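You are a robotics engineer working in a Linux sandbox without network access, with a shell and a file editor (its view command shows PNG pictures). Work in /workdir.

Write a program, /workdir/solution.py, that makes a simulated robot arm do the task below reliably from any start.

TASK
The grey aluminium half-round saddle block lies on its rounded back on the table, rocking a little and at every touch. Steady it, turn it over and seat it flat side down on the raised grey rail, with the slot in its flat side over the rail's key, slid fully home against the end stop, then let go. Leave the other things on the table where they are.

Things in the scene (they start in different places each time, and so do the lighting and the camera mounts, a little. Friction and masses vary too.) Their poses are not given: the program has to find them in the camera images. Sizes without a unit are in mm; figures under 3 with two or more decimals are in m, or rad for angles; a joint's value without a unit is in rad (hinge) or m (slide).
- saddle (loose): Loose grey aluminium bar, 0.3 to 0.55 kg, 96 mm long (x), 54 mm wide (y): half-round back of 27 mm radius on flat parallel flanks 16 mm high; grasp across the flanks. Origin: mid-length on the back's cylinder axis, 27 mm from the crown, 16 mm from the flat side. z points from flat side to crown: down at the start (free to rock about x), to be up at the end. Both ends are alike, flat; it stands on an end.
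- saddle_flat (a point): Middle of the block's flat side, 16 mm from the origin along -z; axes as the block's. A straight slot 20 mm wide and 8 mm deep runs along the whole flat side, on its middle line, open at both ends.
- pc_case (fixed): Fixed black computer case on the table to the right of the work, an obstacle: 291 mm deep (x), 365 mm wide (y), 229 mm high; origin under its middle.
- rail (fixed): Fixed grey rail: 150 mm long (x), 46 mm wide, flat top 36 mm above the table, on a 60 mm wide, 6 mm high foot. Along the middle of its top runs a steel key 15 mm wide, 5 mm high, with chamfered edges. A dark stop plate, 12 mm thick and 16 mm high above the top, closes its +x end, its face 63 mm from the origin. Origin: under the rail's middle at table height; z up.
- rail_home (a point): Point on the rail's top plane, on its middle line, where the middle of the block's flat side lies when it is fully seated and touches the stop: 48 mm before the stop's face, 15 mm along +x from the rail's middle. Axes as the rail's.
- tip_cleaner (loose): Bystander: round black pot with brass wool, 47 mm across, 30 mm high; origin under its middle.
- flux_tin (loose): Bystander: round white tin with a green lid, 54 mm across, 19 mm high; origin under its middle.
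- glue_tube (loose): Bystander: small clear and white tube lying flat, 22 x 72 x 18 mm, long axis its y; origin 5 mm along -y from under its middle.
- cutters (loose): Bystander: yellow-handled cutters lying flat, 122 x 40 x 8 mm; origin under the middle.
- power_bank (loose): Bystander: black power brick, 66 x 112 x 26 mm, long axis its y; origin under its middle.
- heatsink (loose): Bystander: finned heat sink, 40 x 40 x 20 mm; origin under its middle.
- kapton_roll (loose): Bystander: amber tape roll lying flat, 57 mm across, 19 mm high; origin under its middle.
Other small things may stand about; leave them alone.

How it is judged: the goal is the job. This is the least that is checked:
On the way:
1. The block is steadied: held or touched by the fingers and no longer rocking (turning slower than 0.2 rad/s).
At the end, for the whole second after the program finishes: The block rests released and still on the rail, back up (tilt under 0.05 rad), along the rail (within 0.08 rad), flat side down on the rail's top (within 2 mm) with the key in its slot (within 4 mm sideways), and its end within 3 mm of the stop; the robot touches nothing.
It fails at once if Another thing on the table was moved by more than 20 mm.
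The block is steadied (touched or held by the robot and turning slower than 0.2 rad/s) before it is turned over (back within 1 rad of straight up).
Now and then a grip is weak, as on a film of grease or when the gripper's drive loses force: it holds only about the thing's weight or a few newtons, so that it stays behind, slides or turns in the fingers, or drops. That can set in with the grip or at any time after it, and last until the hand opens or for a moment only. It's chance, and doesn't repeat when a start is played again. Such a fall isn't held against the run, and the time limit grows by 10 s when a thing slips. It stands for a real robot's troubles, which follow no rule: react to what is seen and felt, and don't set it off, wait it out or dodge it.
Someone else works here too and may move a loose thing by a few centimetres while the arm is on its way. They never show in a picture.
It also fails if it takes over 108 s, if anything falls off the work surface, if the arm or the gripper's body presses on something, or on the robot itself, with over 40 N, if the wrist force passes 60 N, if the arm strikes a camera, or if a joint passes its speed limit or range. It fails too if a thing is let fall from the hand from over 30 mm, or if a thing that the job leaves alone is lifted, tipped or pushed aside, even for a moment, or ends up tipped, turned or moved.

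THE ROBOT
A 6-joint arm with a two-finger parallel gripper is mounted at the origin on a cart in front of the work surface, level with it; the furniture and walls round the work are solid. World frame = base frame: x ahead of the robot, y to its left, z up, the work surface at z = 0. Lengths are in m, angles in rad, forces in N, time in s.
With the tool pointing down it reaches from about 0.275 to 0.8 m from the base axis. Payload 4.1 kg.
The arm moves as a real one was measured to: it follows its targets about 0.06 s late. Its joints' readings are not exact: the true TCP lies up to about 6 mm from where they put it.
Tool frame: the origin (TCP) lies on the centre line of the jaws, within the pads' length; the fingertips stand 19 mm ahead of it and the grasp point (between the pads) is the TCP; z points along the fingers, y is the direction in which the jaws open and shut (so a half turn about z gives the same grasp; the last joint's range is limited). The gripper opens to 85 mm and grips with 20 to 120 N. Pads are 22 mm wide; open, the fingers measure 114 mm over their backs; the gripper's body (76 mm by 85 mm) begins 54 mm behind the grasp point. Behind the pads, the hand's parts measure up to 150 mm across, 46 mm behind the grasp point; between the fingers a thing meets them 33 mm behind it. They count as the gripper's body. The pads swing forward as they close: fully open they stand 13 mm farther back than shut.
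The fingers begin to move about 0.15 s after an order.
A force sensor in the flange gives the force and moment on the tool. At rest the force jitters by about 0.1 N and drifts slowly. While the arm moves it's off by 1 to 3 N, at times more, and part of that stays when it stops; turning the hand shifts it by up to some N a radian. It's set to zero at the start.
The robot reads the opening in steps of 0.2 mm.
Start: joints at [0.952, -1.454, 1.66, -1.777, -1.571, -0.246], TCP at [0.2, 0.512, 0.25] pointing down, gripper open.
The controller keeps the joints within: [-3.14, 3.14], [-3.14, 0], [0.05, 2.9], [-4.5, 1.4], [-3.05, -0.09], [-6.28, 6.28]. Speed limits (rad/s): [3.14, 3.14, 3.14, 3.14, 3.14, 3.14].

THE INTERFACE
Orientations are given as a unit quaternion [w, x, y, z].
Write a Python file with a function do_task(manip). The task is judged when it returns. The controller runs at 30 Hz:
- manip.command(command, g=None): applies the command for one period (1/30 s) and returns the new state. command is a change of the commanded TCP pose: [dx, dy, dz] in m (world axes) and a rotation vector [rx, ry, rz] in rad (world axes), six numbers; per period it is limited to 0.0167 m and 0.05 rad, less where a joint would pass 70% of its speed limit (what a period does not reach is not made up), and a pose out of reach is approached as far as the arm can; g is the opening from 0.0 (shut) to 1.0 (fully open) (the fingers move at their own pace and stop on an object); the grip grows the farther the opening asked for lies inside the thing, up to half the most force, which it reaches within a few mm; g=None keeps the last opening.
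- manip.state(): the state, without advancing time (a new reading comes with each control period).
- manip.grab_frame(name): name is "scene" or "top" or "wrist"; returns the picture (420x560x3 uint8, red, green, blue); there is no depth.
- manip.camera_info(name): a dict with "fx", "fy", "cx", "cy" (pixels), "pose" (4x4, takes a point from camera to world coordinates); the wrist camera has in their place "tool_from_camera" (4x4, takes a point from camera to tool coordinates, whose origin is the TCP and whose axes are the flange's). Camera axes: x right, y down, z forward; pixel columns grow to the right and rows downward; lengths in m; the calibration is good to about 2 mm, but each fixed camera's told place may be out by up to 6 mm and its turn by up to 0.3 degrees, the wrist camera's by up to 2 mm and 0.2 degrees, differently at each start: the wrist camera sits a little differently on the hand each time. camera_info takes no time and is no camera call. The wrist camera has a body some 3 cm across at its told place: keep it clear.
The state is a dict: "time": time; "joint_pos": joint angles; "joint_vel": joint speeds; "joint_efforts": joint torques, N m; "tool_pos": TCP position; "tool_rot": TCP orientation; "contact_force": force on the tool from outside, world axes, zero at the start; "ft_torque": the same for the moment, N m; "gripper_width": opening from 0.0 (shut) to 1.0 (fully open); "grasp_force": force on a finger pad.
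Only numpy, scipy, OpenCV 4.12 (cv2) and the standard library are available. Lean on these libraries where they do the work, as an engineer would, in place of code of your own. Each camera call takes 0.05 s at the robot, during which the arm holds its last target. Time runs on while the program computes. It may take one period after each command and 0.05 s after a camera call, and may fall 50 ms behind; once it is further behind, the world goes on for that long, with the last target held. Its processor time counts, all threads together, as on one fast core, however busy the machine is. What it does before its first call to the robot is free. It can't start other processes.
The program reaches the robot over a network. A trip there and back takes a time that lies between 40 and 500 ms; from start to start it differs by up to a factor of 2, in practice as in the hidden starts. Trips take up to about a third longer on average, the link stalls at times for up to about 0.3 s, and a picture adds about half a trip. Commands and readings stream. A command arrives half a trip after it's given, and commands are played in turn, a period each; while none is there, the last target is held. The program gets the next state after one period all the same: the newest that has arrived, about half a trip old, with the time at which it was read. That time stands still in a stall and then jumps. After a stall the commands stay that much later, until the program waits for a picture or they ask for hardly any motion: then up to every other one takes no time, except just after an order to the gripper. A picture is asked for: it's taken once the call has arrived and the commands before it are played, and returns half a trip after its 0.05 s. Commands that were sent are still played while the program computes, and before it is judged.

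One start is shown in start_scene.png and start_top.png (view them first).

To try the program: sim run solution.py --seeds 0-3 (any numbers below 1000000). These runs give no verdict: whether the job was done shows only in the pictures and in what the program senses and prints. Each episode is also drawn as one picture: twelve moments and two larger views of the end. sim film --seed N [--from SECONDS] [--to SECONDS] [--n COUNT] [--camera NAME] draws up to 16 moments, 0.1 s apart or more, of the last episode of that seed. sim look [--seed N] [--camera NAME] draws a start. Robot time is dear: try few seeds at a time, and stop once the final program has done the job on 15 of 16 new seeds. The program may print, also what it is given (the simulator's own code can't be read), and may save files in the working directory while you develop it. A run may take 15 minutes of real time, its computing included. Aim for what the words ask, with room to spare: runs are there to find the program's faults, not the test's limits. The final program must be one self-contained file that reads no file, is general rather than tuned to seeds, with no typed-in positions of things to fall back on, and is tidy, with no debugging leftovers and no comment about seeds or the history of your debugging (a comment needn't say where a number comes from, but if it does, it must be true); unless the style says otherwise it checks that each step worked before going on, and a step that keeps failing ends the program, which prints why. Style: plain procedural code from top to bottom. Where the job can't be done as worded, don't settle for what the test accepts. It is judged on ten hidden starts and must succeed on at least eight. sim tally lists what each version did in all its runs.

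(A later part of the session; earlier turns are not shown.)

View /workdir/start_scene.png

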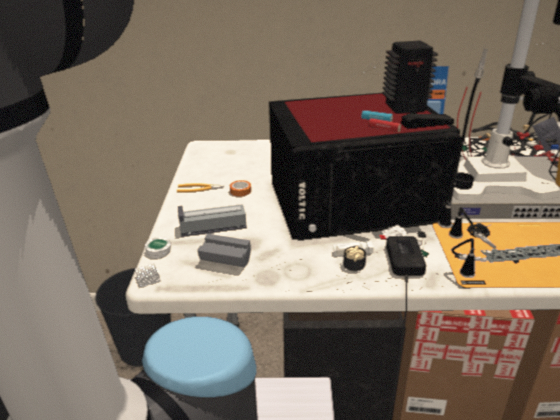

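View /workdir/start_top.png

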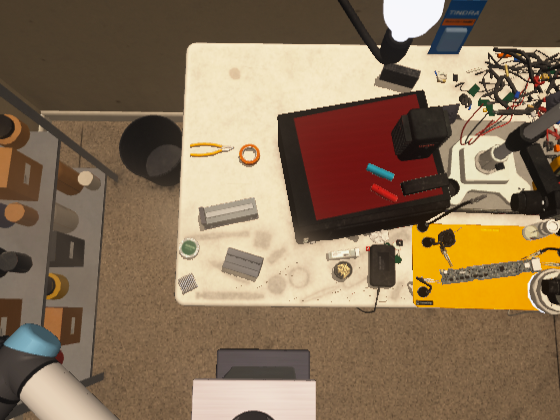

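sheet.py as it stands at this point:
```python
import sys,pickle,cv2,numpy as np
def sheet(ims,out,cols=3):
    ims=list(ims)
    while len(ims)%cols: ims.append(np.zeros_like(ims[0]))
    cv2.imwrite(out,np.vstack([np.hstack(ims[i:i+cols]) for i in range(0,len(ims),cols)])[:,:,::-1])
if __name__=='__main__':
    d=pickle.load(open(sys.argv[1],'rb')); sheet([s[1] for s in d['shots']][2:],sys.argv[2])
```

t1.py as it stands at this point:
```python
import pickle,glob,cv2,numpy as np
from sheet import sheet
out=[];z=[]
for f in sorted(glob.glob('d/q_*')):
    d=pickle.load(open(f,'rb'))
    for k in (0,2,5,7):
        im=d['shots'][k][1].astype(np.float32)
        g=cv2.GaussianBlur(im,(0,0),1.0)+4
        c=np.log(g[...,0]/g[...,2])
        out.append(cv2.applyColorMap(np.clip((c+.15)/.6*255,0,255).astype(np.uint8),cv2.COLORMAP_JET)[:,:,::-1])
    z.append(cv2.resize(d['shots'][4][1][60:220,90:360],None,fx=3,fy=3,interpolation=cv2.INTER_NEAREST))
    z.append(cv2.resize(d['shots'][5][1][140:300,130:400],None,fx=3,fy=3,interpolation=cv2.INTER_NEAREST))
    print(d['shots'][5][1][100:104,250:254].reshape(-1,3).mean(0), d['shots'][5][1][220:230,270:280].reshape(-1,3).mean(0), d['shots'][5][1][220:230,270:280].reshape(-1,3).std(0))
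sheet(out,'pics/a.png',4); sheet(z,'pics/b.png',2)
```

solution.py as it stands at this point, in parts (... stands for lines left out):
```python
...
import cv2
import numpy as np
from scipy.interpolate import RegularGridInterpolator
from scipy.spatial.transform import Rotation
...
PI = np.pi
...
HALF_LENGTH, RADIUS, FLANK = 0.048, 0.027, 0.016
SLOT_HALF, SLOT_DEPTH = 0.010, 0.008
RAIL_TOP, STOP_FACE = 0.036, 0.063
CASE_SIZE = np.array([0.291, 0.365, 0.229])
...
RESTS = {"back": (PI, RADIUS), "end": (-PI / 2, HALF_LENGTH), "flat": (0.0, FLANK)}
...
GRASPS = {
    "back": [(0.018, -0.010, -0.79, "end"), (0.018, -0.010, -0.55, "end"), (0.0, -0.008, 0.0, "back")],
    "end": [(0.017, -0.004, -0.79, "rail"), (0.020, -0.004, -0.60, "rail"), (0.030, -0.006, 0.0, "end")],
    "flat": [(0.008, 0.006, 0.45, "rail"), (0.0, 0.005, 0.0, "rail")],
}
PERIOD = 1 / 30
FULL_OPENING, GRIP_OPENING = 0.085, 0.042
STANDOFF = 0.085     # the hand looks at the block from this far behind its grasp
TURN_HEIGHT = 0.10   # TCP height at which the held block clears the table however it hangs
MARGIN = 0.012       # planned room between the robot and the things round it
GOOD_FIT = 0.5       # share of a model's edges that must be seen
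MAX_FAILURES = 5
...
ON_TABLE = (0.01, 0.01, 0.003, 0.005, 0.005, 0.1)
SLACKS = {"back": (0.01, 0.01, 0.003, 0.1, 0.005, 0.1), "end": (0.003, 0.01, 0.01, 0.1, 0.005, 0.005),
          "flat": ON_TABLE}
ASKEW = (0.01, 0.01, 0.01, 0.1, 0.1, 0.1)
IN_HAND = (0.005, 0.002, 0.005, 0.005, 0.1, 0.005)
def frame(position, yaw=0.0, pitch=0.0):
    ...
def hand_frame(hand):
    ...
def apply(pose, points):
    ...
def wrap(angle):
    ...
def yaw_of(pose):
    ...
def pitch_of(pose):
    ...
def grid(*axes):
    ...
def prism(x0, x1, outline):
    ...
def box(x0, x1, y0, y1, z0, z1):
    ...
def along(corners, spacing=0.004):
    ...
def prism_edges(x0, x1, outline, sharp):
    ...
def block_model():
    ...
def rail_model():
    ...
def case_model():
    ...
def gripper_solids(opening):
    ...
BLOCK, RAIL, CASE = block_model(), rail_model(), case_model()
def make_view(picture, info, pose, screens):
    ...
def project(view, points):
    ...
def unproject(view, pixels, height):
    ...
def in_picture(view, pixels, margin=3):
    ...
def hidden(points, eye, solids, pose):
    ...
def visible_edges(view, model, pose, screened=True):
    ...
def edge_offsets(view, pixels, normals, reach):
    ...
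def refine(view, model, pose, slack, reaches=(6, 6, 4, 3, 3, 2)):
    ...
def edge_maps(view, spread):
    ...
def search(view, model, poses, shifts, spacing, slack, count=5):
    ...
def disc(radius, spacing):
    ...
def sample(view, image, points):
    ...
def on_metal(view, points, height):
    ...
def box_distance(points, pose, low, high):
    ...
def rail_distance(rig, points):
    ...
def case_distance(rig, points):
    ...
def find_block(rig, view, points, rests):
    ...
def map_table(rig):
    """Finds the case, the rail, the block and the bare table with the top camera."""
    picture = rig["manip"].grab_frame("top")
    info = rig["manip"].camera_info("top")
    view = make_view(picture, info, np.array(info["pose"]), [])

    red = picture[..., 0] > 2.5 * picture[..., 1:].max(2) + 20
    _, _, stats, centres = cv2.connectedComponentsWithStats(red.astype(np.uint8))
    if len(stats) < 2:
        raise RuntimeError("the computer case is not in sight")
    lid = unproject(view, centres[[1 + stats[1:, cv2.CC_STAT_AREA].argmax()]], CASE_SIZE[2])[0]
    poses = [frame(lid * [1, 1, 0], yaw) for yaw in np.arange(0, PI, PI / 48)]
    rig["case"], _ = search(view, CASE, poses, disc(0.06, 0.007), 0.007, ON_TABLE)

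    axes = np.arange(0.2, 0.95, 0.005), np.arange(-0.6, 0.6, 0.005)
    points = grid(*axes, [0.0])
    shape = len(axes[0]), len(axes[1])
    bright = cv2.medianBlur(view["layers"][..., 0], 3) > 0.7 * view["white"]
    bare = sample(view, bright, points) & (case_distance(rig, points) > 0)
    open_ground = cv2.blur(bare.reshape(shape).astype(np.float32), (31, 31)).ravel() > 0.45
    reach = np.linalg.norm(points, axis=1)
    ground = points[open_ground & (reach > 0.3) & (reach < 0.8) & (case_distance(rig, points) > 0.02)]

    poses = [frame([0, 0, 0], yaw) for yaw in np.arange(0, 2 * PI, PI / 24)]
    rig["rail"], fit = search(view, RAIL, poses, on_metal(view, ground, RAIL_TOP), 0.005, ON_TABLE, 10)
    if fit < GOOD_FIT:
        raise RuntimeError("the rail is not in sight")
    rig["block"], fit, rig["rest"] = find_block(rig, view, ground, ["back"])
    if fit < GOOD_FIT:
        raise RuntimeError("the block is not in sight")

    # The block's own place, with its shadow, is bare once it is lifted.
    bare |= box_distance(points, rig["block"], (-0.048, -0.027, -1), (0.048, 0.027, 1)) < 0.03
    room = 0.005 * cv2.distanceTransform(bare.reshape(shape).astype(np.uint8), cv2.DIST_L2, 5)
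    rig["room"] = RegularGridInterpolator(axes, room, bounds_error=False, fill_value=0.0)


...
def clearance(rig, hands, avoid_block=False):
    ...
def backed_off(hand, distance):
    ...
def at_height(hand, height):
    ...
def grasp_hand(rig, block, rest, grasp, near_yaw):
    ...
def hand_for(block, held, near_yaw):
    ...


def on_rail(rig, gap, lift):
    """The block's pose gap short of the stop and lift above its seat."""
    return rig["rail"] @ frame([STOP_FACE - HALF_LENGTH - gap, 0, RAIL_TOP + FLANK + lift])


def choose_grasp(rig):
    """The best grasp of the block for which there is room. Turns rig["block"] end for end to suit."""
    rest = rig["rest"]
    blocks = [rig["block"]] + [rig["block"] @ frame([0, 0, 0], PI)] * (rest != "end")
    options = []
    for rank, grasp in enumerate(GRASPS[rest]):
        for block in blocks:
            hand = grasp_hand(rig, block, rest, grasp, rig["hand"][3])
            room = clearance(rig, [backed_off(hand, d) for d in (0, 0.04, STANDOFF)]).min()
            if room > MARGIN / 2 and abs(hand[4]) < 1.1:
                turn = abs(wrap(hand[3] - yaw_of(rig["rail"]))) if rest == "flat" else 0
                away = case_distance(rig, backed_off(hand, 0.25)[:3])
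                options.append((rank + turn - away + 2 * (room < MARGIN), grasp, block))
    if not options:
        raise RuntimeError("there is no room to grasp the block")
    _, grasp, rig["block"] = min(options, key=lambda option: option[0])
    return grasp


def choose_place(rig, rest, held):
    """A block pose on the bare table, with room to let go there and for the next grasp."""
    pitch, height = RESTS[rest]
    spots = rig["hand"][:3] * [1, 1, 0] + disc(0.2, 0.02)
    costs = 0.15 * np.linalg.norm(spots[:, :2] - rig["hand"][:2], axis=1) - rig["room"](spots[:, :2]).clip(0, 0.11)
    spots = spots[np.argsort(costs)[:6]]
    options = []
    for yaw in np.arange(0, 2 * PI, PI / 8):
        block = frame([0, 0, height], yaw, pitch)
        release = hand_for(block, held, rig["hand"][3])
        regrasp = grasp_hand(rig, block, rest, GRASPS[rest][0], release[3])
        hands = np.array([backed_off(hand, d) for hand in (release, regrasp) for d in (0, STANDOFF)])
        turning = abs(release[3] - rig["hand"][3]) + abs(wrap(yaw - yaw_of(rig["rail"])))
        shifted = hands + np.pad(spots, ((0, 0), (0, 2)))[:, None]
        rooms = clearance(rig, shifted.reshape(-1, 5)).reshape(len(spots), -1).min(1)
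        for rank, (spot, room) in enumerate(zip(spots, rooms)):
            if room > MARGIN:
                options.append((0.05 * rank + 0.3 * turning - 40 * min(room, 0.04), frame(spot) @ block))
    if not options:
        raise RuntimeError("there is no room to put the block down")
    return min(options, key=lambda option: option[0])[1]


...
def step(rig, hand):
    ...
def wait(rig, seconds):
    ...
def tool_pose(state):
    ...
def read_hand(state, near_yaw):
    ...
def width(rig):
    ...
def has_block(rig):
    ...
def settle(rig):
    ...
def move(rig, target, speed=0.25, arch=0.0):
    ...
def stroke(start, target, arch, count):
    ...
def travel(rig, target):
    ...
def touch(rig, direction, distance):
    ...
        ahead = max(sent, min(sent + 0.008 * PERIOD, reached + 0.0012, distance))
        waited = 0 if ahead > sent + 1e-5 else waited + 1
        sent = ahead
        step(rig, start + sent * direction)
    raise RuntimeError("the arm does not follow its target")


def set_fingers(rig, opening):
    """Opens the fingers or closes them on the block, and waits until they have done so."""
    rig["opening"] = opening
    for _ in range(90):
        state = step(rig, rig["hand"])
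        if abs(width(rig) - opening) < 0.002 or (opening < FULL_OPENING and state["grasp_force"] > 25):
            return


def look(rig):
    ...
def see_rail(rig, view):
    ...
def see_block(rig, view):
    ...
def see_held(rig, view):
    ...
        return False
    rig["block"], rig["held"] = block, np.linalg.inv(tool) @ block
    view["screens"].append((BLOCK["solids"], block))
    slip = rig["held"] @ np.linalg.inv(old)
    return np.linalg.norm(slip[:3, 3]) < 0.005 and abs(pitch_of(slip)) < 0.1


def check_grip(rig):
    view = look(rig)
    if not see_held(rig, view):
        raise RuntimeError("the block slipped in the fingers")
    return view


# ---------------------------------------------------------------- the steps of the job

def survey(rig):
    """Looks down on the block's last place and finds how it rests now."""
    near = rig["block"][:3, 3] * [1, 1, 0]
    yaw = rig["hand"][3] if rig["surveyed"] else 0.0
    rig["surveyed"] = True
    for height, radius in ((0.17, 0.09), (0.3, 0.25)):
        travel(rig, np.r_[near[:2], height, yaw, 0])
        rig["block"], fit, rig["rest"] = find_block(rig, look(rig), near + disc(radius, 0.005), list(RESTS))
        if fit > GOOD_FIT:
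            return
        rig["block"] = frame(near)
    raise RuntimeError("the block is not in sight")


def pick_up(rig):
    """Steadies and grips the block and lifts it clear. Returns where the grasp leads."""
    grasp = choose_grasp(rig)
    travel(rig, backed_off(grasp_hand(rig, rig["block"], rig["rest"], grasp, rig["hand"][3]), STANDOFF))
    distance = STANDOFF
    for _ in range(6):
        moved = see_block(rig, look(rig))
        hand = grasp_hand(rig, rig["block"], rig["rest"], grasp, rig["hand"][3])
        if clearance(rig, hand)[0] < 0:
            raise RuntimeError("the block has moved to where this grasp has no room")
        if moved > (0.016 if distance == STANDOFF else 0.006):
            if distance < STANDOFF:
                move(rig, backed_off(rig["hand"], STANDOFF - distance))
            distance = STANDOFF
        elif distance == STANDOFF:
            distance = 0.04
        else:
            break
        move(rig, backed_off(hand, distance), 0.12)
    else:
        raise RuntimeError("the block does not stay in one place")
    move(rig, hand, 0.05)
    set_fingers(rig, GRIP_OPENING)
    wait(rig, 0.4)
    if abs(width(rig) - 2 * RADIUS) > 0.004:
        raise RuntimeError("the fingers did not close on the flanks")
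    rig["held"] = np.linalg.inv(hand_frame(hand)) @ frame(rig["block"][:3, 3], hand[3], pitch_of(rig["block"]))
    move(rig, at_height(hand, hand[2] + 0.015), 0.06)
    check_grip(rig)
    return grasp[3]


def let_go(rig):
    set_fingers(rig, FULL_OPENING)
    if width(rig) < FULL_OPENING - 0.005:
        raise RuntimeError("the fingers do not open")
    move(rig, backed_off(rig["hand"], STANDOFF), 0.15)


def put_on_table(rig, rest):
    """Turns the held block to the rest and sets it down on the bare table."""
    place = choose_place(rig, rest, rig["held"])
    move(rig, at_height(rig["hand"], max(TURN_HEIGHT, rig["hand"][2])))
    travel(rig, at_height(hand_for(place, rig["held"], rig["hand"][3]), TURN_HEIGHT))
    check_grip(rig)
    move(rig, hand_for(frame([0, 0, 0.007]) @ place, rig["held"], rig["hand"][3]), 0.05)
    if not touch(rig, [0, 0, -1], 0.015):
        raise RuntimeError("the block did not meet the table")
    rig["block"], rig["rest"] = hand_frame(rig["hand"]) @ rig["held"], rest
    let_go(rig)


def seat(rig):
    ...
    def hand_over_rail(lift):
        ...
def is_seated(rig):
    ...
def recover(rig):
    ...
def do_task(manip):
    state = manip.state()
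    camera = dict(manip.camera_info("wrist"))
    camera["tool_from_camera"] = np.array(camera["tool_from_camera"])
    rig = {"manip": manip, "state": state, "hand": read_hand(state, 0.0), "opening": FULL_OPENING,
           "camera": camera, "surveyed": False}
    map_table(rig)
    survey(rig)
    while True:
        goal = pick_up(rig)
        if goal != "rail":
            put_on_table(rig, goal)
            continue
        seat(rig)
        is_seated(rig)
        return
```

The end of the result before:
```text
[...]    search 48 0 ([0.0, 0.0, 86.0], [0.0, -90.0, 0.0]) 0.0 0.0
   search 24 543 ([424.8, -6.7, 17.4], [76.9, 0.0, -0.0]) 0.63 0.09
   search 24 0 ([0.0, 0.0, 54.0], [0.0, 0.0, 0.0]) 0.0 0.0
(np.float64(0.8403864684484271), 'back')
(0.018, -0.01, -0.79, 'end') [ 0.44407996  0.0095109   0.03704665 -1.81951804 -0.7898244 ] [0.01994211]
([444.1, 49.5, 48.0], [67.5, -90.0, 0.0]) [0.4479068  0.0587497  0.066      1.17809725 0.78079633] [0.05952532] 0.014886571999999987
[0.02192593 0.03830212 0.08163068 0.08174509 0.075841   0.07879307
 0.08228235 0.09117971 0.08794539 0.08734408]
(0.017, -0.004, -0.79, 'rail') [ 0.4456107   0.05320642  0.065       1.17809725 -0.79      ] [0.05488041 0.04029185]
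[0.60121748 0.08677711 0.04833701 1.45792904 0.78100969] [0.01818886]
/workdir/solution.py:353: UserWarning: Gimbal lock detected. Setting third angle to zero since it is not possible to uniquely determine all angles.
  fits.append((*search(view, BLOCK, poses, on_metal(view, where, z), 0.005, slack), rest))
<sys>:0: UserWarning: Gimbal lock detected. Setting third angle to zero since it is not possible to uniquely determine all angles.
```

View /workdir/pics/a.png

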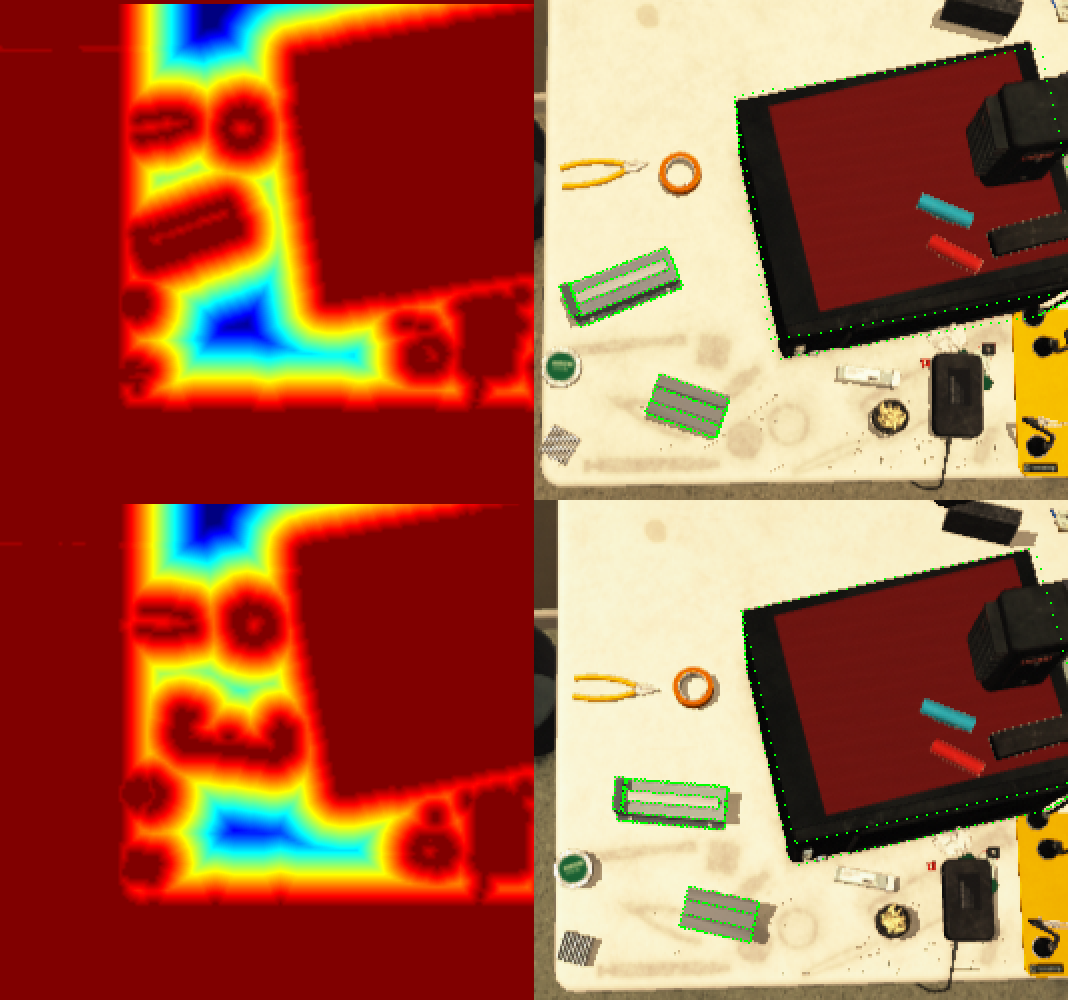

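```bash
cd /workdir; python3 - <<'E'
s=open('solution.py').read()
s=s.replace("def survey(rig):","def survey(rig, rests):").replace("near + disc(radius, 0.005), list(RESTS))","near + disc(radius, 0.005), rests)").replace("    survey(rig)\n",'    survey(rig, ["back"])\n')
s=s.replace('''    bare = sample(view, bright, points) & (case_distance(rig, points) > 0)
''','''    bare = sample(view, bright, points) & (case_distance(rig, points) > 0)
''').replace('''    # The block's own place''','''    bare &= rail_distance(rig, points) > 0
    # The block's own place''')
open('solution.py','w').write(s)
E
cat > harness.py <<'E'

# ======== dev harness
import pickle as _pk, time as _tm, types as _ty, traceback as _tb
_L=dict(log=[],shots=[],fits=[],ev=[]); _G={}
def _now(): return _G['t']
def _wrapf(name,show=None):
    f=globals()[name]
    def g(*a,**k):
        t=_now()
        if a and isinstance(a[0],dict) and 'manip' in a[0]: _G['rig']=a[0]
        if name in _HOOKS: _HOOKS[name](*a)
        try: r=f(*a,**k)
        except RuntimeError as e:
            print('%6.1f %s RAISED %s'%(_now(),name,e)); raise
        _L['ev'].append((name,t,_now()))
        if show: 
            m=show(a,r)
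            if m is not None: print('%6.1f %s(%.1fs) %s'%(_now(),name,_now()-t,m))
        return r
    globals()[name]=g
def _d(p): return '[%.1f %.1f %.1f | y%.1f p%.1f r%.1f]'%(*(p[:3,3]*1e3),np.degrees(yaw_of(p)),np.degrees(pitch_of(p)),np.degrees(np.arcsin(np.clip(p[2,1],-1,1))))
_rf=refine
def refine(view,model,pose,*a):
    r=_rf(view,model,pose,*a); _G.setdefault('f',[]).append((r[0],r[1])); return r
def _fit(model,p):
    fs=_G.pop('f',[]); best=min(fs,key=lambda f:np.abs(f[0]-p).sum()) if fs else (p,0)
    _L['fits'].append((len(_L['shots'])-1,model,p.copy(),best[1])); return ' fit %.2f'%best[1]
_HOOKS={}
_wrapf('map_table',lambda a,r:'rail '+_d(a[0]['rail'])+' blk '+_d(a[0]['block'])+' case '+_d(a[0]['case'])+(_G.pop('f') and ''))
_wrapf('survey',lambda a,r:a[0]['rest']+_d(a[0]['block'])+_fit('B',a[0]['block']))
_wrapf('see_block',lambda a,r:_d(a[0]['block'])+_fit('B',a[0]['block']))
_wrapf('see_rail',lambda a,r:_d(a[0]['rail'])+_fit('R',a[0]['rail']))
_wrapf('see_held',lambda a,r:str(r)+_d(a[0]['held'])+_fit('B',a[0]['block'])+' w%.1f g%.0f'%(width(a[0])*1e3,a[0]['state']['grasp_force']))
_wrapf('touch',lambda a,r:'%s blk %s'%(r,_d(hand_frame(a[0]['hand'])@a[0]['held'])+' rel rail '+_d(np.linalg.inv(on_rail(a[0],0,0))@hand_frame(a[0]['hand'])@a[0]['held'])))
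_wrapf('choose_grasp',lambda a,r:str(r))
_wrapf('choose_place',lambda a,r:_d(r))
for _n in ('set_fingers','move','travel','look','pick_up','put_on_table','seat','recover','let_go','check_grip'): _wrapf(_n)
#FAULTS
_main=do_task
def do_task(manip):
    _G['t']=0
    def command(c,g=None):
        if 'cmd' in _HOOKS: c,g=_HOOKS['cmd'](c,g)
        s=manip.command(c,g); _G['t']=s['time']; _L['log'].append((_G['rig']['hand'].copy(),g,s)); return s
    def grab(n):
        im=manip.grab_frame(n); s=manip.state(); _G['t']=s['time']; _L['shots'].append((n,im,_G['rig']['hand'].copy(),s)); return im
    _L['info']={n:manip.camera_info(n) for n in ('top','wrist','scene')}
    try: _main(_ty.SimpleNamespace(command=command,grab_frame=grab,state=manip.state,camera_info=manip.camera_info))
    except Exception: print(_tb.format_exc()[-600:])
    _L['rail']=_G['rig'].get('rail'); _L['case']=_G['rig'].get('case')
    fn='/workdir/d/r_%d.pkl'%(_tm.time()*10%1e8); _pk.dump(_L,open(fn,'wb')); print(fn)
E
cat > mk.sh <<'E'
#!/bin/bash
# usage: mk.sh [faults file]
python3 - "$1" <<'P'
import sys
h=open('harness.py').read()
if sys.argv[1]: h=h.replace('#FAULTS',open(sys.argv[1]).read())
open('dev.py','w').write(open('solution.py').read()+h)
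P
E
chmod +x mk.sh; ./mk.sh; sim run dev.py --seeds 2
cat > show.py <<'E'
import sys,pickle,glob
from solution import *
from sheet import sheet
def mkview(d,k):
    n,im,cur,st=d['shots'][k]; info=d['info'][n]
    if n=='wrist':
        H=tool_pose(st); return make_view(im,info,H@info['tool_from_camera'],[(gripper_solids(st['gripper_width']*.085),H)])
    return make_view(im,info,info['pose'],[])
if __name__=='__main__':
    f=sys.argv[1] if len(sys.argv)>1 and sys.argv[1]!='-' else sorted(glob.glob('d/r_*'))[-1]
    d=pickle.load(open(f,'rb')); out=[]
    ks=range(1,len(d['shots'])) if len(sys.argv)<3 else eval(sys.argv[2])
    for k in ks:
        im=d['shots'][k][1].copy(); v=mkview(d,k)
        for kk,m,p,s in d['fits']:
            if kk==k:
                M=BLOCK if m=='B' else RAIL
                for q in project(v,apply(p,visible_edges(v,M,p)[0])): cv2.circle(im,(int(q[0]+.5),int(q[1]+.5)),1,(255,0,0) if m=='B' else (0,255,0),-1)
                cv2.putText(im,'%s %.2f'%(m,s),(5,40 if m=='B' else 60),0,.6,(0,0,255),2)
                if m=='B': v['screens'].append((BLOCK['solids'],p))
        cv2.putText(im,'%d t=%.1f'%(k,d['shots'][k][3]['time']),(5,20),0,.6,(0,0,255),2); out.append(im[:370,50:500])
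    sheet(out,'pics/a.png',4)
E
python3 show.py
```

View /workdir/pics/a.png

```text
seed 2: ran (38.87 s, 1.79 s of it while the program computed)
  peaks (forces smoothed over 0.04 s; joint_speed as a share of its limit): {'wrist_N': 13.48, 'joint_speed': 0.51}
  printed:
       0.3 map_table(0.3s) rail [597.6 54.9 0.3 | y83.7 p0.0 r0.0] blk [434.7 -6.8 27.2 | y74.9 p180.0 r1.0] case [682.4 -259.1 -0.4 | y10.7 p-0.0 r0.0]
       5.3 survey(5.0s) back[428.8 -6.9 26.9 | y76.4 p179.9 r4.6] fit 0.72
       5.3 choose_grasp(0.0s) (0.018, -0.01, -0.79, 'end')
       8.5 see_block(0.0s) [432.6 -5.3 24.9 | y-103.8 p-179.7 r1.7] fit 0.72
       9.8 see_block(0.0s) [433.5 -5.2 24.8 | y-104.0 p180.0 r2.6] fit 0.71
      13.2 see_held(0.0s) True[5.7 0.4 19.1 | y-180.0 p45.9 r-0.0] fit 0.78 w52.9 g64
      13.2 choose_place(0.0s) [457.9 12.3 48.0 | y-135.0 p-90.0 r0.0]
      16.4 see_held(0.0s) True[5.7 0.3 19.5 | y-180.0 p46.1 r-0.0] fit 0.71 w52.9 g64
      19.0 touch(1.7s) True blk [457.9 12.3 50.3 | y-135.0 p-90.0 r0.0] rel rail [-72.7 134.3 -2.1 | y141.3 p-90.0 r0.0]
      20.6 choose_grasp(0.0s) (0.017, -0.004, -0.79, 'rail')
      23.1 see_block(0.0s) [456.1 10.5 47.0 | y-138.4 p-90.1 r-0.1] fit 0.92
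      24.4 see_block(0.0s) [456.4 10.6 46.6 | y-138.4 p-90.1 r-0.3] fit 0.91
      27.8 see_held(0.0s) True[-15.3 0.4 9.1 | y-180.0 p135.7 r0.0] fit 0.75 w52.6 g63
      32.4 see_held(0.0s) True[-15.4 0.4 8.8 | y-179.9 p136.1 r0.0] fit 0.80 w52.6 g63
      34.2 see_held(0.0s) True[-15.4 0.3 8.7 | y-179.9 p136.5 r0.0] fit 0.70 w52.6 g63
      34.2 see_rail(0.0s) [590.7 54.5 1.3 | y84.4 p0.0 r0.0] fit 0.70
      36.0 see_held(0.0s) True[-15.4 0.2 8.8 | y-179.9 p136.4 r0.0] fit 0.70 w52.6 g63
      36.0 see_rail(0.0s) [591.1 54.3 1.2 | y84.3 p0.0 r0.0] fit 0.71
      37.3 see_held(0.0s) False[-0.7 0.2 -18.9 | y-180.0 p-168.9 r0.1] fit 0.67 w52.6 g63
      37.3 check_grip RAISED the block slipped in the fingers
      37.3 seat RAISED the block slipped in the fingers
    ^^^^^^^^^^^^^^^^^^^^^^^^^^^^^^^^^^^^^^^^^^^^^^^^^^^^^^^^^^^^^^^^^^^^^^^^^^^^^^^^^^^^^^^^^
      File "/workdir/dev.py", line 806, in do_task
        seat(rig)
        ~~~~^^^^^
      File "/workdir/dev.py", line 820, in g
        try: r=f(*a,**k)
               ~^^^^^^^^
      File "/workdir/dev.py", line 755, in seat
        see_rail(rig, check_grip(rig))
                      ~~~~~~~~~~^^^^^
      File "/workdir/dev.py", line 820, in g
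        try: r=f(*a,**k)
               ~^^^^^^^^
      File "/workdir/dev.py", line 668, in check_grip
        raise RuntimeError("the block slipped in the fingers")
    RuntimeError: the block slipped in the fingers
    
    /workdir/d/r_92155291.pkl
seed 2 drawn, picture: /workdir/pics/film_4_2.png
1 run
```

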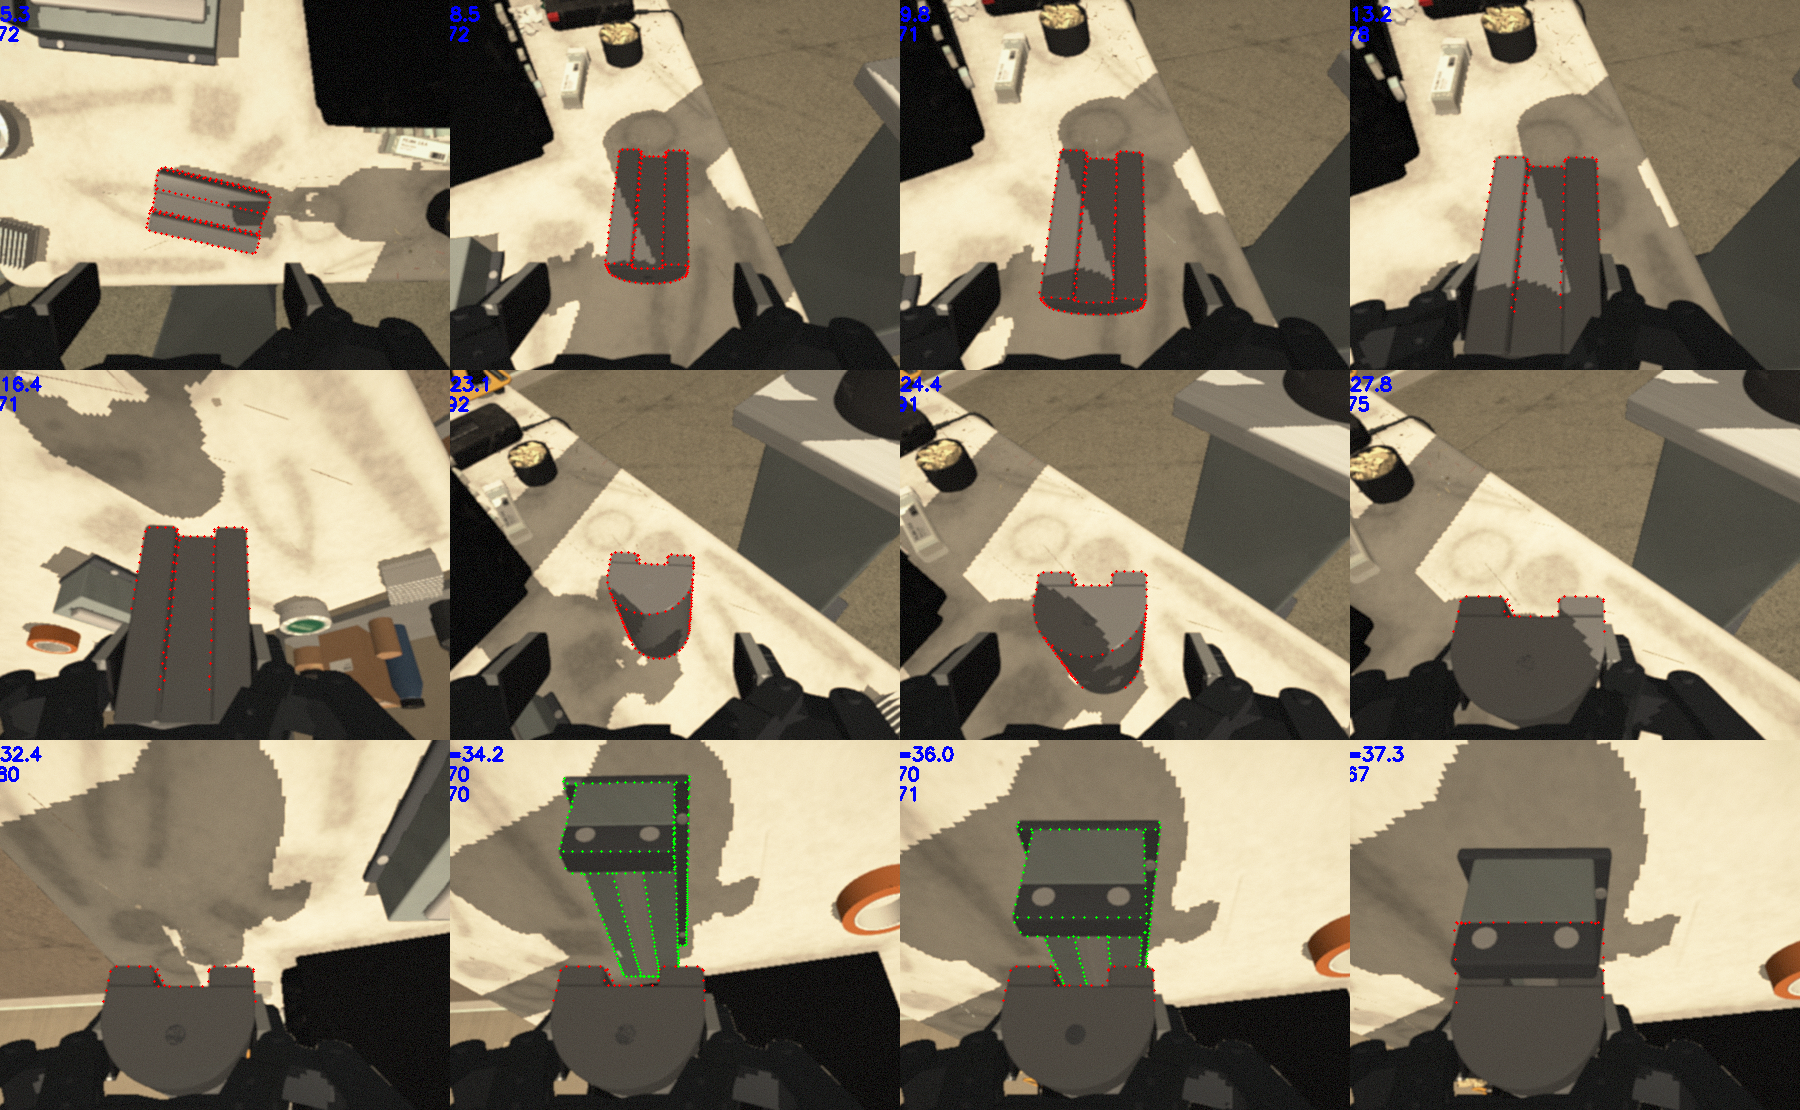

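```bash
cd /workdir; cat > lg.py <<'E'
import sys,pickle,glob,numpy as np
f=sys.argv[1] if sys.argv[1]!='-' else sorted(glob.glob('d/r_*'))[-1]
d=pickle.load(open(f,'rb')); a,b=float(sys.argv[2]),float(sys.argv[3]); n=int(sys.argv[4]) if len(sys.argv)>4 else 1
np.set_printoptions(suppress=True,linewidth=200)
for h,g,s in [x for x in d['log'] if a<=x[2]['time']<=b][::n]:
    print('%.2f'%s['time'],np.round(h[:3]*1e3,2),np.round(s['tool_pos']*1e3,2),np.round(s['contact_force'],1),np.round(s['ft_torque'],2),'g%.2f w%.1f f%.0f'%(g,s['gripper_width']*85,s['grasp_force']))
E
python3 lg.py - 10.8 13 2; echo; python3 lg.py - 18.2 20.2 1; sim film --seed 2 --from 18.5 --to 22 --n 8
```

View /workdir/pics/film_4_2.png

```text
10.82 [439.19  18.5   41.21] [441.1   27.32  50.44] [-2.9  1.3 -0.2] [ 1.12 -0.31  0.02] g1.00 w85.0 f0
10.89 [438.81  16.72  39.35] [440.61  25.04  48.06] [-2.8  1.4  0.4] [ 1.12 -0.31  0.  ] g1.00 w85.0 f0
10.96 [438.48  15.19  37.76] [440.11  22.82  45.71] [-2.4  1.3  0.1] [ 1.13 -0.29  0.01] g1.00 w85.0 f0
11.03 [438.22  13.96  36.47] [439.66  20.67  43.49] [-2.9  1.5  0.2] [ 1.11 -0.31  0.02] g1.00 w85.0 f0
11.09 [438.03  13.05  35.52] [439.25  18.68  41.41] [-3.   1.8  0. ] [ 1.12 -0.29 -0.  ] g1.00 w85.0 f0
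11.16 [437.91  12.5   34.95] [438.82  16.87  39.51] [-2.7  1.9 -0.1] [ 1.11 -0.29  0.  ] g1.00 w85.0 f0
11.22 [437.87  12.31  34.75] [438.49  15.33  37.89] [-2.7  1.4  0.1] [ 1.12 -0.28  0.01] g0.49 w85.0 f0
11.29 [437.87  12.31  34.75] [438.26  14.07  36.59] [-2.9  1.8  0.2] [ 1.13 -0.31 -0.02] g0.49 w85.0 f0
11.36 [437.87  12.31  34.75] [438.04  13.13  35.61] [-3.1  1.2 -0.4] [ 1.11 -0.29 -0.  ] g0.49 w85.0 f0
11.43 [437.87  12.31  34.75] [437.9   12.52  34.99] [-2.9  1.6 -0. ] [ 1.14 -0.3  -0.  ] g0.49 w85.0 f0
11.49 [437.87  12.31  34.75] [437.84  12.31  34.74] [-3.1  1.4 -0.3] [ 1.11 -0.31  0.  ] g0.49 w85.0 f0
11.56 [437.87  12.31  34.75] [437.87  12.31  34.75] [-2.9  1.5 -0.1] [ 1.12 -0.3  -0.02] g0.49 w85.0 f0
11.62 [437.87  12.31  34.75] [437.88  12.3   34.76] [-2.6  1.5 -0.3] [ 1.12 -0.3   0.03] g0.49 w82.6 f0
11.69 [437.87  12.31  34.75] [437.89  12.3   34.76] [-2.9  1.3  0. ] [ 1.11 -0.31  0.03] g0.49 w74.0 f0
11.76 [437.87  12.31  34.75] [437.89  12.31  34.77] [-2.9  1.5 -0.1] [ 1.11 -0.34  0.01] g0.49 w64.7 f0
11.82 [437.87  12.31  34.75] [437.89  12.32  34.77] [-2.9  1.4 -0.1] [ 1.12 -0.31  0.02] g0.49 w55.2 f0
11.89 [437.87  12.31  34.75] [438.09  12.22  35.04] [-2.7  1.2  3.7] [ 0.31 -0.15  0.06] g0.49 w52.9 f65
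11.96 [437.87  12.31  34.75] [438.11  12.22  35.06] [-2.8  1.3  3.7] [ 0.35 -0.14  0.03] g0.49 w52.9 f65
12.03 [437.87  12.31  34.75] [438.11  12.21  35.05] [-2.7  1.3  3.6] [ 0.35 -0.14  0.05] g0.49 w52.9 f65
12.09 [437.87  12.31  34.75] [438.07  12.2   35.02] [-2.7  1.3  3.7] [ 0.36 -0.15  0.05] g0.49 w52.9 f65
12.16 [437.87  12.31  34.75] [438.09  12.21  35.05] [-2.8  1.3  3.6] [ 0.36 -0.18  0.05] g0.49 w52.9 f65
12.22 [437.87  12.31  34.75] [438.1   12.22  35.05] [-2.7  1.3  3.5] [ 0.37 -0.14  0.04] g0.49 w52.9 f65
12.29 [437.87  12.31  34.75] [438.08  12.22  35.04] [-2.7  1.4  3.4] [ 0.35 -0.15  0.06] g0.49 w52.9 f65
12.36 [437.87  12.31  35.76] [438.1   12.21  35.06] [-2.8  1.4  3.6] [ 0.37 -0.15  0.05] g0.49 w52.9 f65
12.43 [437.87  12.31  38.5 ] [438.08  12.22  35.04] [-2.6  1.5  3.5] [ 0.35 -0.15  0.05] g0.49 w52.9 f65
12.49 [437.87  12.31  42.25] [438.09  12.22  35.05] [-2.6  1.1  3.6] [ 0.37 -0.16  0.07] g0.49 w52.9 f65
12.56 [437.87  12.31  46.  ] [438.06  12.22  35.06] [-2.2  0.9  1.6] [ 0.66 -0.37  0.17] g0.49 w52.9 f65
12.62 [437.87  12.31  48.75] [437.74  12.37  35.63] [-3.2  1.3 -4.7] [ 1.97 -0.49 -0.02] g0.49 w52.9 f64
12.69 [437.87  12.31  49.75] [437.6   12.39  37.96] [-2.8  1.1 -4.2] [ 1.91 -0.49 -0.  ] g0.49 w52.9 f64
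12.76 [437.87  12.31  49.75] [437.65  12.39  41.59] [-2.6  1.3 -4. ] [ 1.87 -0.51  0.02] g0.49 w52.9 f64

18.20 [451.43   5.43  70.04] [451.25   5.46  71.22] [-2.7  1.4 -3.3] [-1.29  1.29  0.  ] g0.49 w52.9 f64
18.23 [451.43   5.43  70.04] [451.26   5.45  71.07] [-2.5  1.4 -3.3] [-1.26  1.29  0.01] g0.49 w52.9 f64
18.27 [451.43   5.43  70.02] [451.26   5.46  70.88] [-2.8  1.6 -3.3] [-1.3   1.29 -0.03] g0.49 w52.9 f64
18.30 [451.43   5.43  69.87] [451.26   5.46  70.63] [-2.7  1.7 -3.3] [-1.31  1.28  0.  ] g0.49 w52.9 f64
18.33 [451.43   5.43  69.68] [451.25   5.47  70.34] [-2.6  1.6 -3.6] [-1.31  1.31 -0.01] g0.49 w52.9 f64
18.37 [451.43   5.43  69.43] [451.25   5.46  70.1 ] [-2.7  1.6 -3.3] [-1.31  1.31 -0.  ] g0.49 w52.9 f64
18.40 [451.43   5.43  69.17] [451.24   5.48  69.92] [-2.7  1.7 -3.7] [-1.3   1.32 -0.01] g0.49 w52.9 f64
18.43 [451.43   5.43  68.9 ] [451.23   5.45  69.81] [-2.8  1.7 -3.4] [-1.32  1.3   0.  ] g0.49 w52.9 f64
18.47 [451.43   5.43  68.72] [451.23   5.48  69.77] [-2.9  1.7 -3.1] [-1.29  1.31  0.01] g0.49 w52.9 f64
18.50 [451.43   5.43  68.61] [451.23   5.47  69.76] [-2.9  1.9 -3.6] [-1.28  1.29 -0.01] g0.49 w52.9 f64
18.53 [451.43   5.43  68.57] [451.24   5.47  69.74] [-2.8  1.6 -3.6] [-1.29  1.29 -0.01] g0.49 w52.9 f64
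18.57 [451.43   5.43  68.56] [451.27   5.48  69.66] [-2.8  1.8 -3.5] [-1.28  1.3  -0.02] g0.49 w52.9 f64
18.60 [451.43   5.43  68.54] [451.25   5.48  69.47] [-2.8  1.7 -3.7] [-1.28  1.29  0.  ] g0.49 w52.9 f64
18.63 [451.43   5.43  68.46] [451.25   5.45  69.24] [-2.7  1.7 -3.7] [-1.3   1.27  0.01] g0.49 w52.9 f64
18.67 [451.43   5.43  68.27] [451.24   5.48  68.98] [-2.6  1.5 -3.5] [-1.29  1.3   0.02] g0.49 w52.9 f64
18.70 [451.43   5.43  68.04] [451.25   5.46  68.73] [-2.7  1.2 -3.4] [-1.31  1.3  -0.  ] g0.49 w52.9 f64
18.73 [451.43   5.43  67.78] [451.24   5.48  68.52] [-3.   1.5 -2.8] [-1.18  1.21  0.03] g0.49 w52.9 f64
18.77 [451.43   5.43  67.53] [451.29   5.49  68.46] [-2.9  1.5 -1.3] [-0.99  1.05  0.04] g0.49 w52.9 f64
18.80 [451.43   5.43  67.32] [451.34   5.47  68.46] [-3.1  1.6 -1. ] [-0.93  1.02  0.05] g0.49 w52.9 f65
18.83 [451.43   5.43  67.26] [451.34   5.48  68.44] [-3.1  1.5 -0.9] [-0.9   1.02  0.05] g0.49 w52.9 f65
18.87 [451.43   5.43  67.26] [451.36   5.47  68.43] [-3.2  1.7 -0.6] [-0.88  0.99  0.07] g0.49 w52.9 f65
18.90 [451.43   5.43  67.24] [451.39   5.47  68.4 ] [-3.5  1.6  0.4] [-0.76  0.86  0.08] g0.49 w52.9 f65
18.93 [451.43   5.43  67.23] [451.45   5.44  68.31] [-3.8  1.3  2.7] [-0.49  0.63  0.12] g0.49 w52.9 f65
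18.97 [451.43   5.43  67.2 ] [451.55   5.43  68.23] [-4.3  1.6  5.1] [-0.14  0.37  0.19] g0.49 w52.9 f65
19.00 [451.43   5.43  67.11] [451.65   5.42  68.12] [-4.9  1.3  7.8] [0.25 0.07 0.2 ] g0.49 w52.9 f65
19.03 [451.43   5.43  68.23] [451.77   5.39  68.04] [-5.4  1.2 10.7] [ 0.65 -0.21  0.28] g1.00 w52.9 f66
19.07 [451.43   5.43  68.23] [451.88   5.38  67.99] [-5.8  1.1 12.5] [ 0.9  -0.35  0.32] g1.00 w52.9 f66
19.10 [451.43   5.43  68.23] [451.94   5.39  67.98] [-5.8  1.3 12.8] [ 0.97 -0.4   0.34] g1.00 w52.9 f66
19.13 [451.43   5.43  68.23] [451.94   5.41  67.95] [-5.8  1.5 12.7] [ 0.99 -0.39  0.35] g1.00 w52.9 f66
19.17 [451.43   5.43  68.23] [451.97   5.39  67.99] [-5.8  1.3 12.9] [ 1.   -0.38  0.35] g1.00 w52.9 f66
19.20 [451.43   5.43  68.23] [451.96   5.37  67.96] [-5.9  1.4 13. ] [ 1.03 -0.4   0.36] g1.00 w52.9 f66
19.23 [451.43   5.43  68.23] [451.99   5.39  67.97] [-5.8  1.3 13.5] [ 1.1  -0.45  0.34] g1.00 w52.9 f66
19.27 [451.43   5.43  68.23] [451.93   5.4   68.07] [-1.   1.7  3.8] [-0.07 -0.24 -0.21] g1.00 w52.9 f65
19.30 [451.43   5.43  68.23] [451.71   5.38  68.26] [-2.2  1.7  0.3] [-0.7   0.59 -0.06] g1.00 w52.9 f65
19.33 [451.43   5.43  68.23] [451.55   5.4   68.32] [-2.3  1.6 -0.5] [-0.81  0.69 -0.06] g1.00 w52.9 f65
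19.37 [451.43   5.43  68.23] [451.5    5.41  68.33] [-2.1  1.3 -0.4] [-0.84  0.66 -0.1 ] g1.00 w52.9 f65
19.40 [451.43   5.43  68.23] [451.51   5.41  68.33] [-2.   1.3  0. ] [-0.83  0.61 -0.13] g1.00 w52.9 f65
19.43 [451.43   5.43  68.23] [451.44   5.43  68.24] [-2.7  2.1  0. ] [-0.75  0.79  0.03] g1.00 w55.3 f0
19.47 [451.43   5.43  68.23] [451.44   5.42  68.25] [-2.5  1.6  0.2] [-0.8   0.79 -0.  ] g1.00 w59.9 f0
19.50 [451.43   5.43  68.23] [451.44   5.45  68.25] [-2.6  1.6 -0.1] [-0.8   0.78 -0.02] g1.00 w64.7 f0
19.53 [451.43   5.43  68.23] [451.45   5.44  68.25] [-2.4  1.7 -0.2] [-0.8   0.79  0.01] g1.00 w69.3 f0
19.57 [451.43   5.43  68.23] [451.45   5.42  68.26] [-2.7  1.8 -0.2] [-0.8  0.8 -0. ] g1.00 w73.8 f0
19.60 [451.43   5.43  68.23] [451.45   5.41  68.25] [-2.7  1.8 -0.1] [-0.79  0.78 -0.01] g1.00 w78.4 f0
19.63 [451.43   5.43  68.23] [451.45   5.4   68.25] [-2.5  1.6 -0. ] [-0.78  0.79  0.01] g1.00 w82.6 f0
19.67 [451.43   5.43  68.23] [451.43   5.44  68.23] [-2.6  1.5  0.1] [-0.79  0.78  0.01] g1.00 w84.7 f0
19.70 [451.43   5.43  68.23] [451.46   5.42  68.25] [-2.6  1.6 -0.2] [-0.8   0.79 -0.01] g1.00 w85.0 f0
19.73 [451.29   5.29  68.43] [451.46   5.41  68.26] [-2.6  1.5 -0.1] [-0.79  0.8   0.01] g1.00 w85.0 f0
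19.77 [450.87   4.87  69.05] [451.44   5.44  68.24] [-2.4  1.8  0. ] [-0.8   0.79  0.  ] g1.00 w85.0 f0
19.80 [450.17   4.17  70.07] [451.44   5.43  68.25] [-2.7  1.7  0. ] [-0.8   0.78 -0.  ] g1.00 w85.0 f0
19.83 [449.21   3.21  71.48] [451.44   5.44  68.24] [-2.7  1.7 -0.2] [-0.81  0.78 -0.02] g1.00 w85.0 f0
19.87 [448.     2.    73.26] [451.44   5.43  68.25] [-2.7  1.8 -0.1] [-0.8   0.79 -0.01] g1.00 w85.0 f0
19.90 [446.55   0.55  75.39] [451.44   5.43  68.24] [-2.6  1.7 -0.1] [-0.81  0.79 -0.01] g1.00 w85.0 f0
19.93 [444.89  -1.11  77.83] [451.43   5.45  68.23] [-2.6  1.5 -0.2] [-0.81  0.78 -0.  ] g1.00 w85.0 f0
19.97 [443.03  -2.97  80.56] [451.4    5.36  68.27] [-2.6  1.8 -0.5] [-0.82  0.79 -0.01] g1.00 w85.0 f0
20.00 [441.01  -5.    83.53] [451.22   5.23  68.47] [-2.5  1.6 -0.5] [-0.8   0.79 -0.01] g1.00 w85.0 f0
20.03 [438.84  -7.16  86.72] [450.83   4.88  69.01] [-2.6  1.8 -0.2] [-0.8   0.8  -0.01] g1.00 w85.0 f0
20.07 [436.57  -9.44  90.06] [450.14   4.29  69.89] [-2.4  1.7 -0.3] [-0.79  0.78  0.02] g1.00 w85.0 f0
20.10 [434.21 -11.8   93.53] [449.21   3.44  71.19] [-2.6  1.9 -0.8] [-0.8   0.77  0.  ] g1.00 w85.0 f0
20.13 [431.8  -14.21  97.06] [448.07   2.25  72.9 ] [-2.3  1.8 -0.7] [-0.79  0.78 -0.  ] g1.00 w85.0 f0
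20.17 [429.38 -16.64 100.62] [446.66   0.87  74.93] [-2.5  1.7 -0.6] [-0.79  0.79  0.01] g1.00 w85.0 f0
20.20 [426.97 -19.05 104.16] [445.06  -0.76  77.32] [-2.3  2.6 -0.6] [-0.8   0.79 -0.  ] g1.00 w85.0 f0
picture: /workdir/pics/part_0_2.png
```

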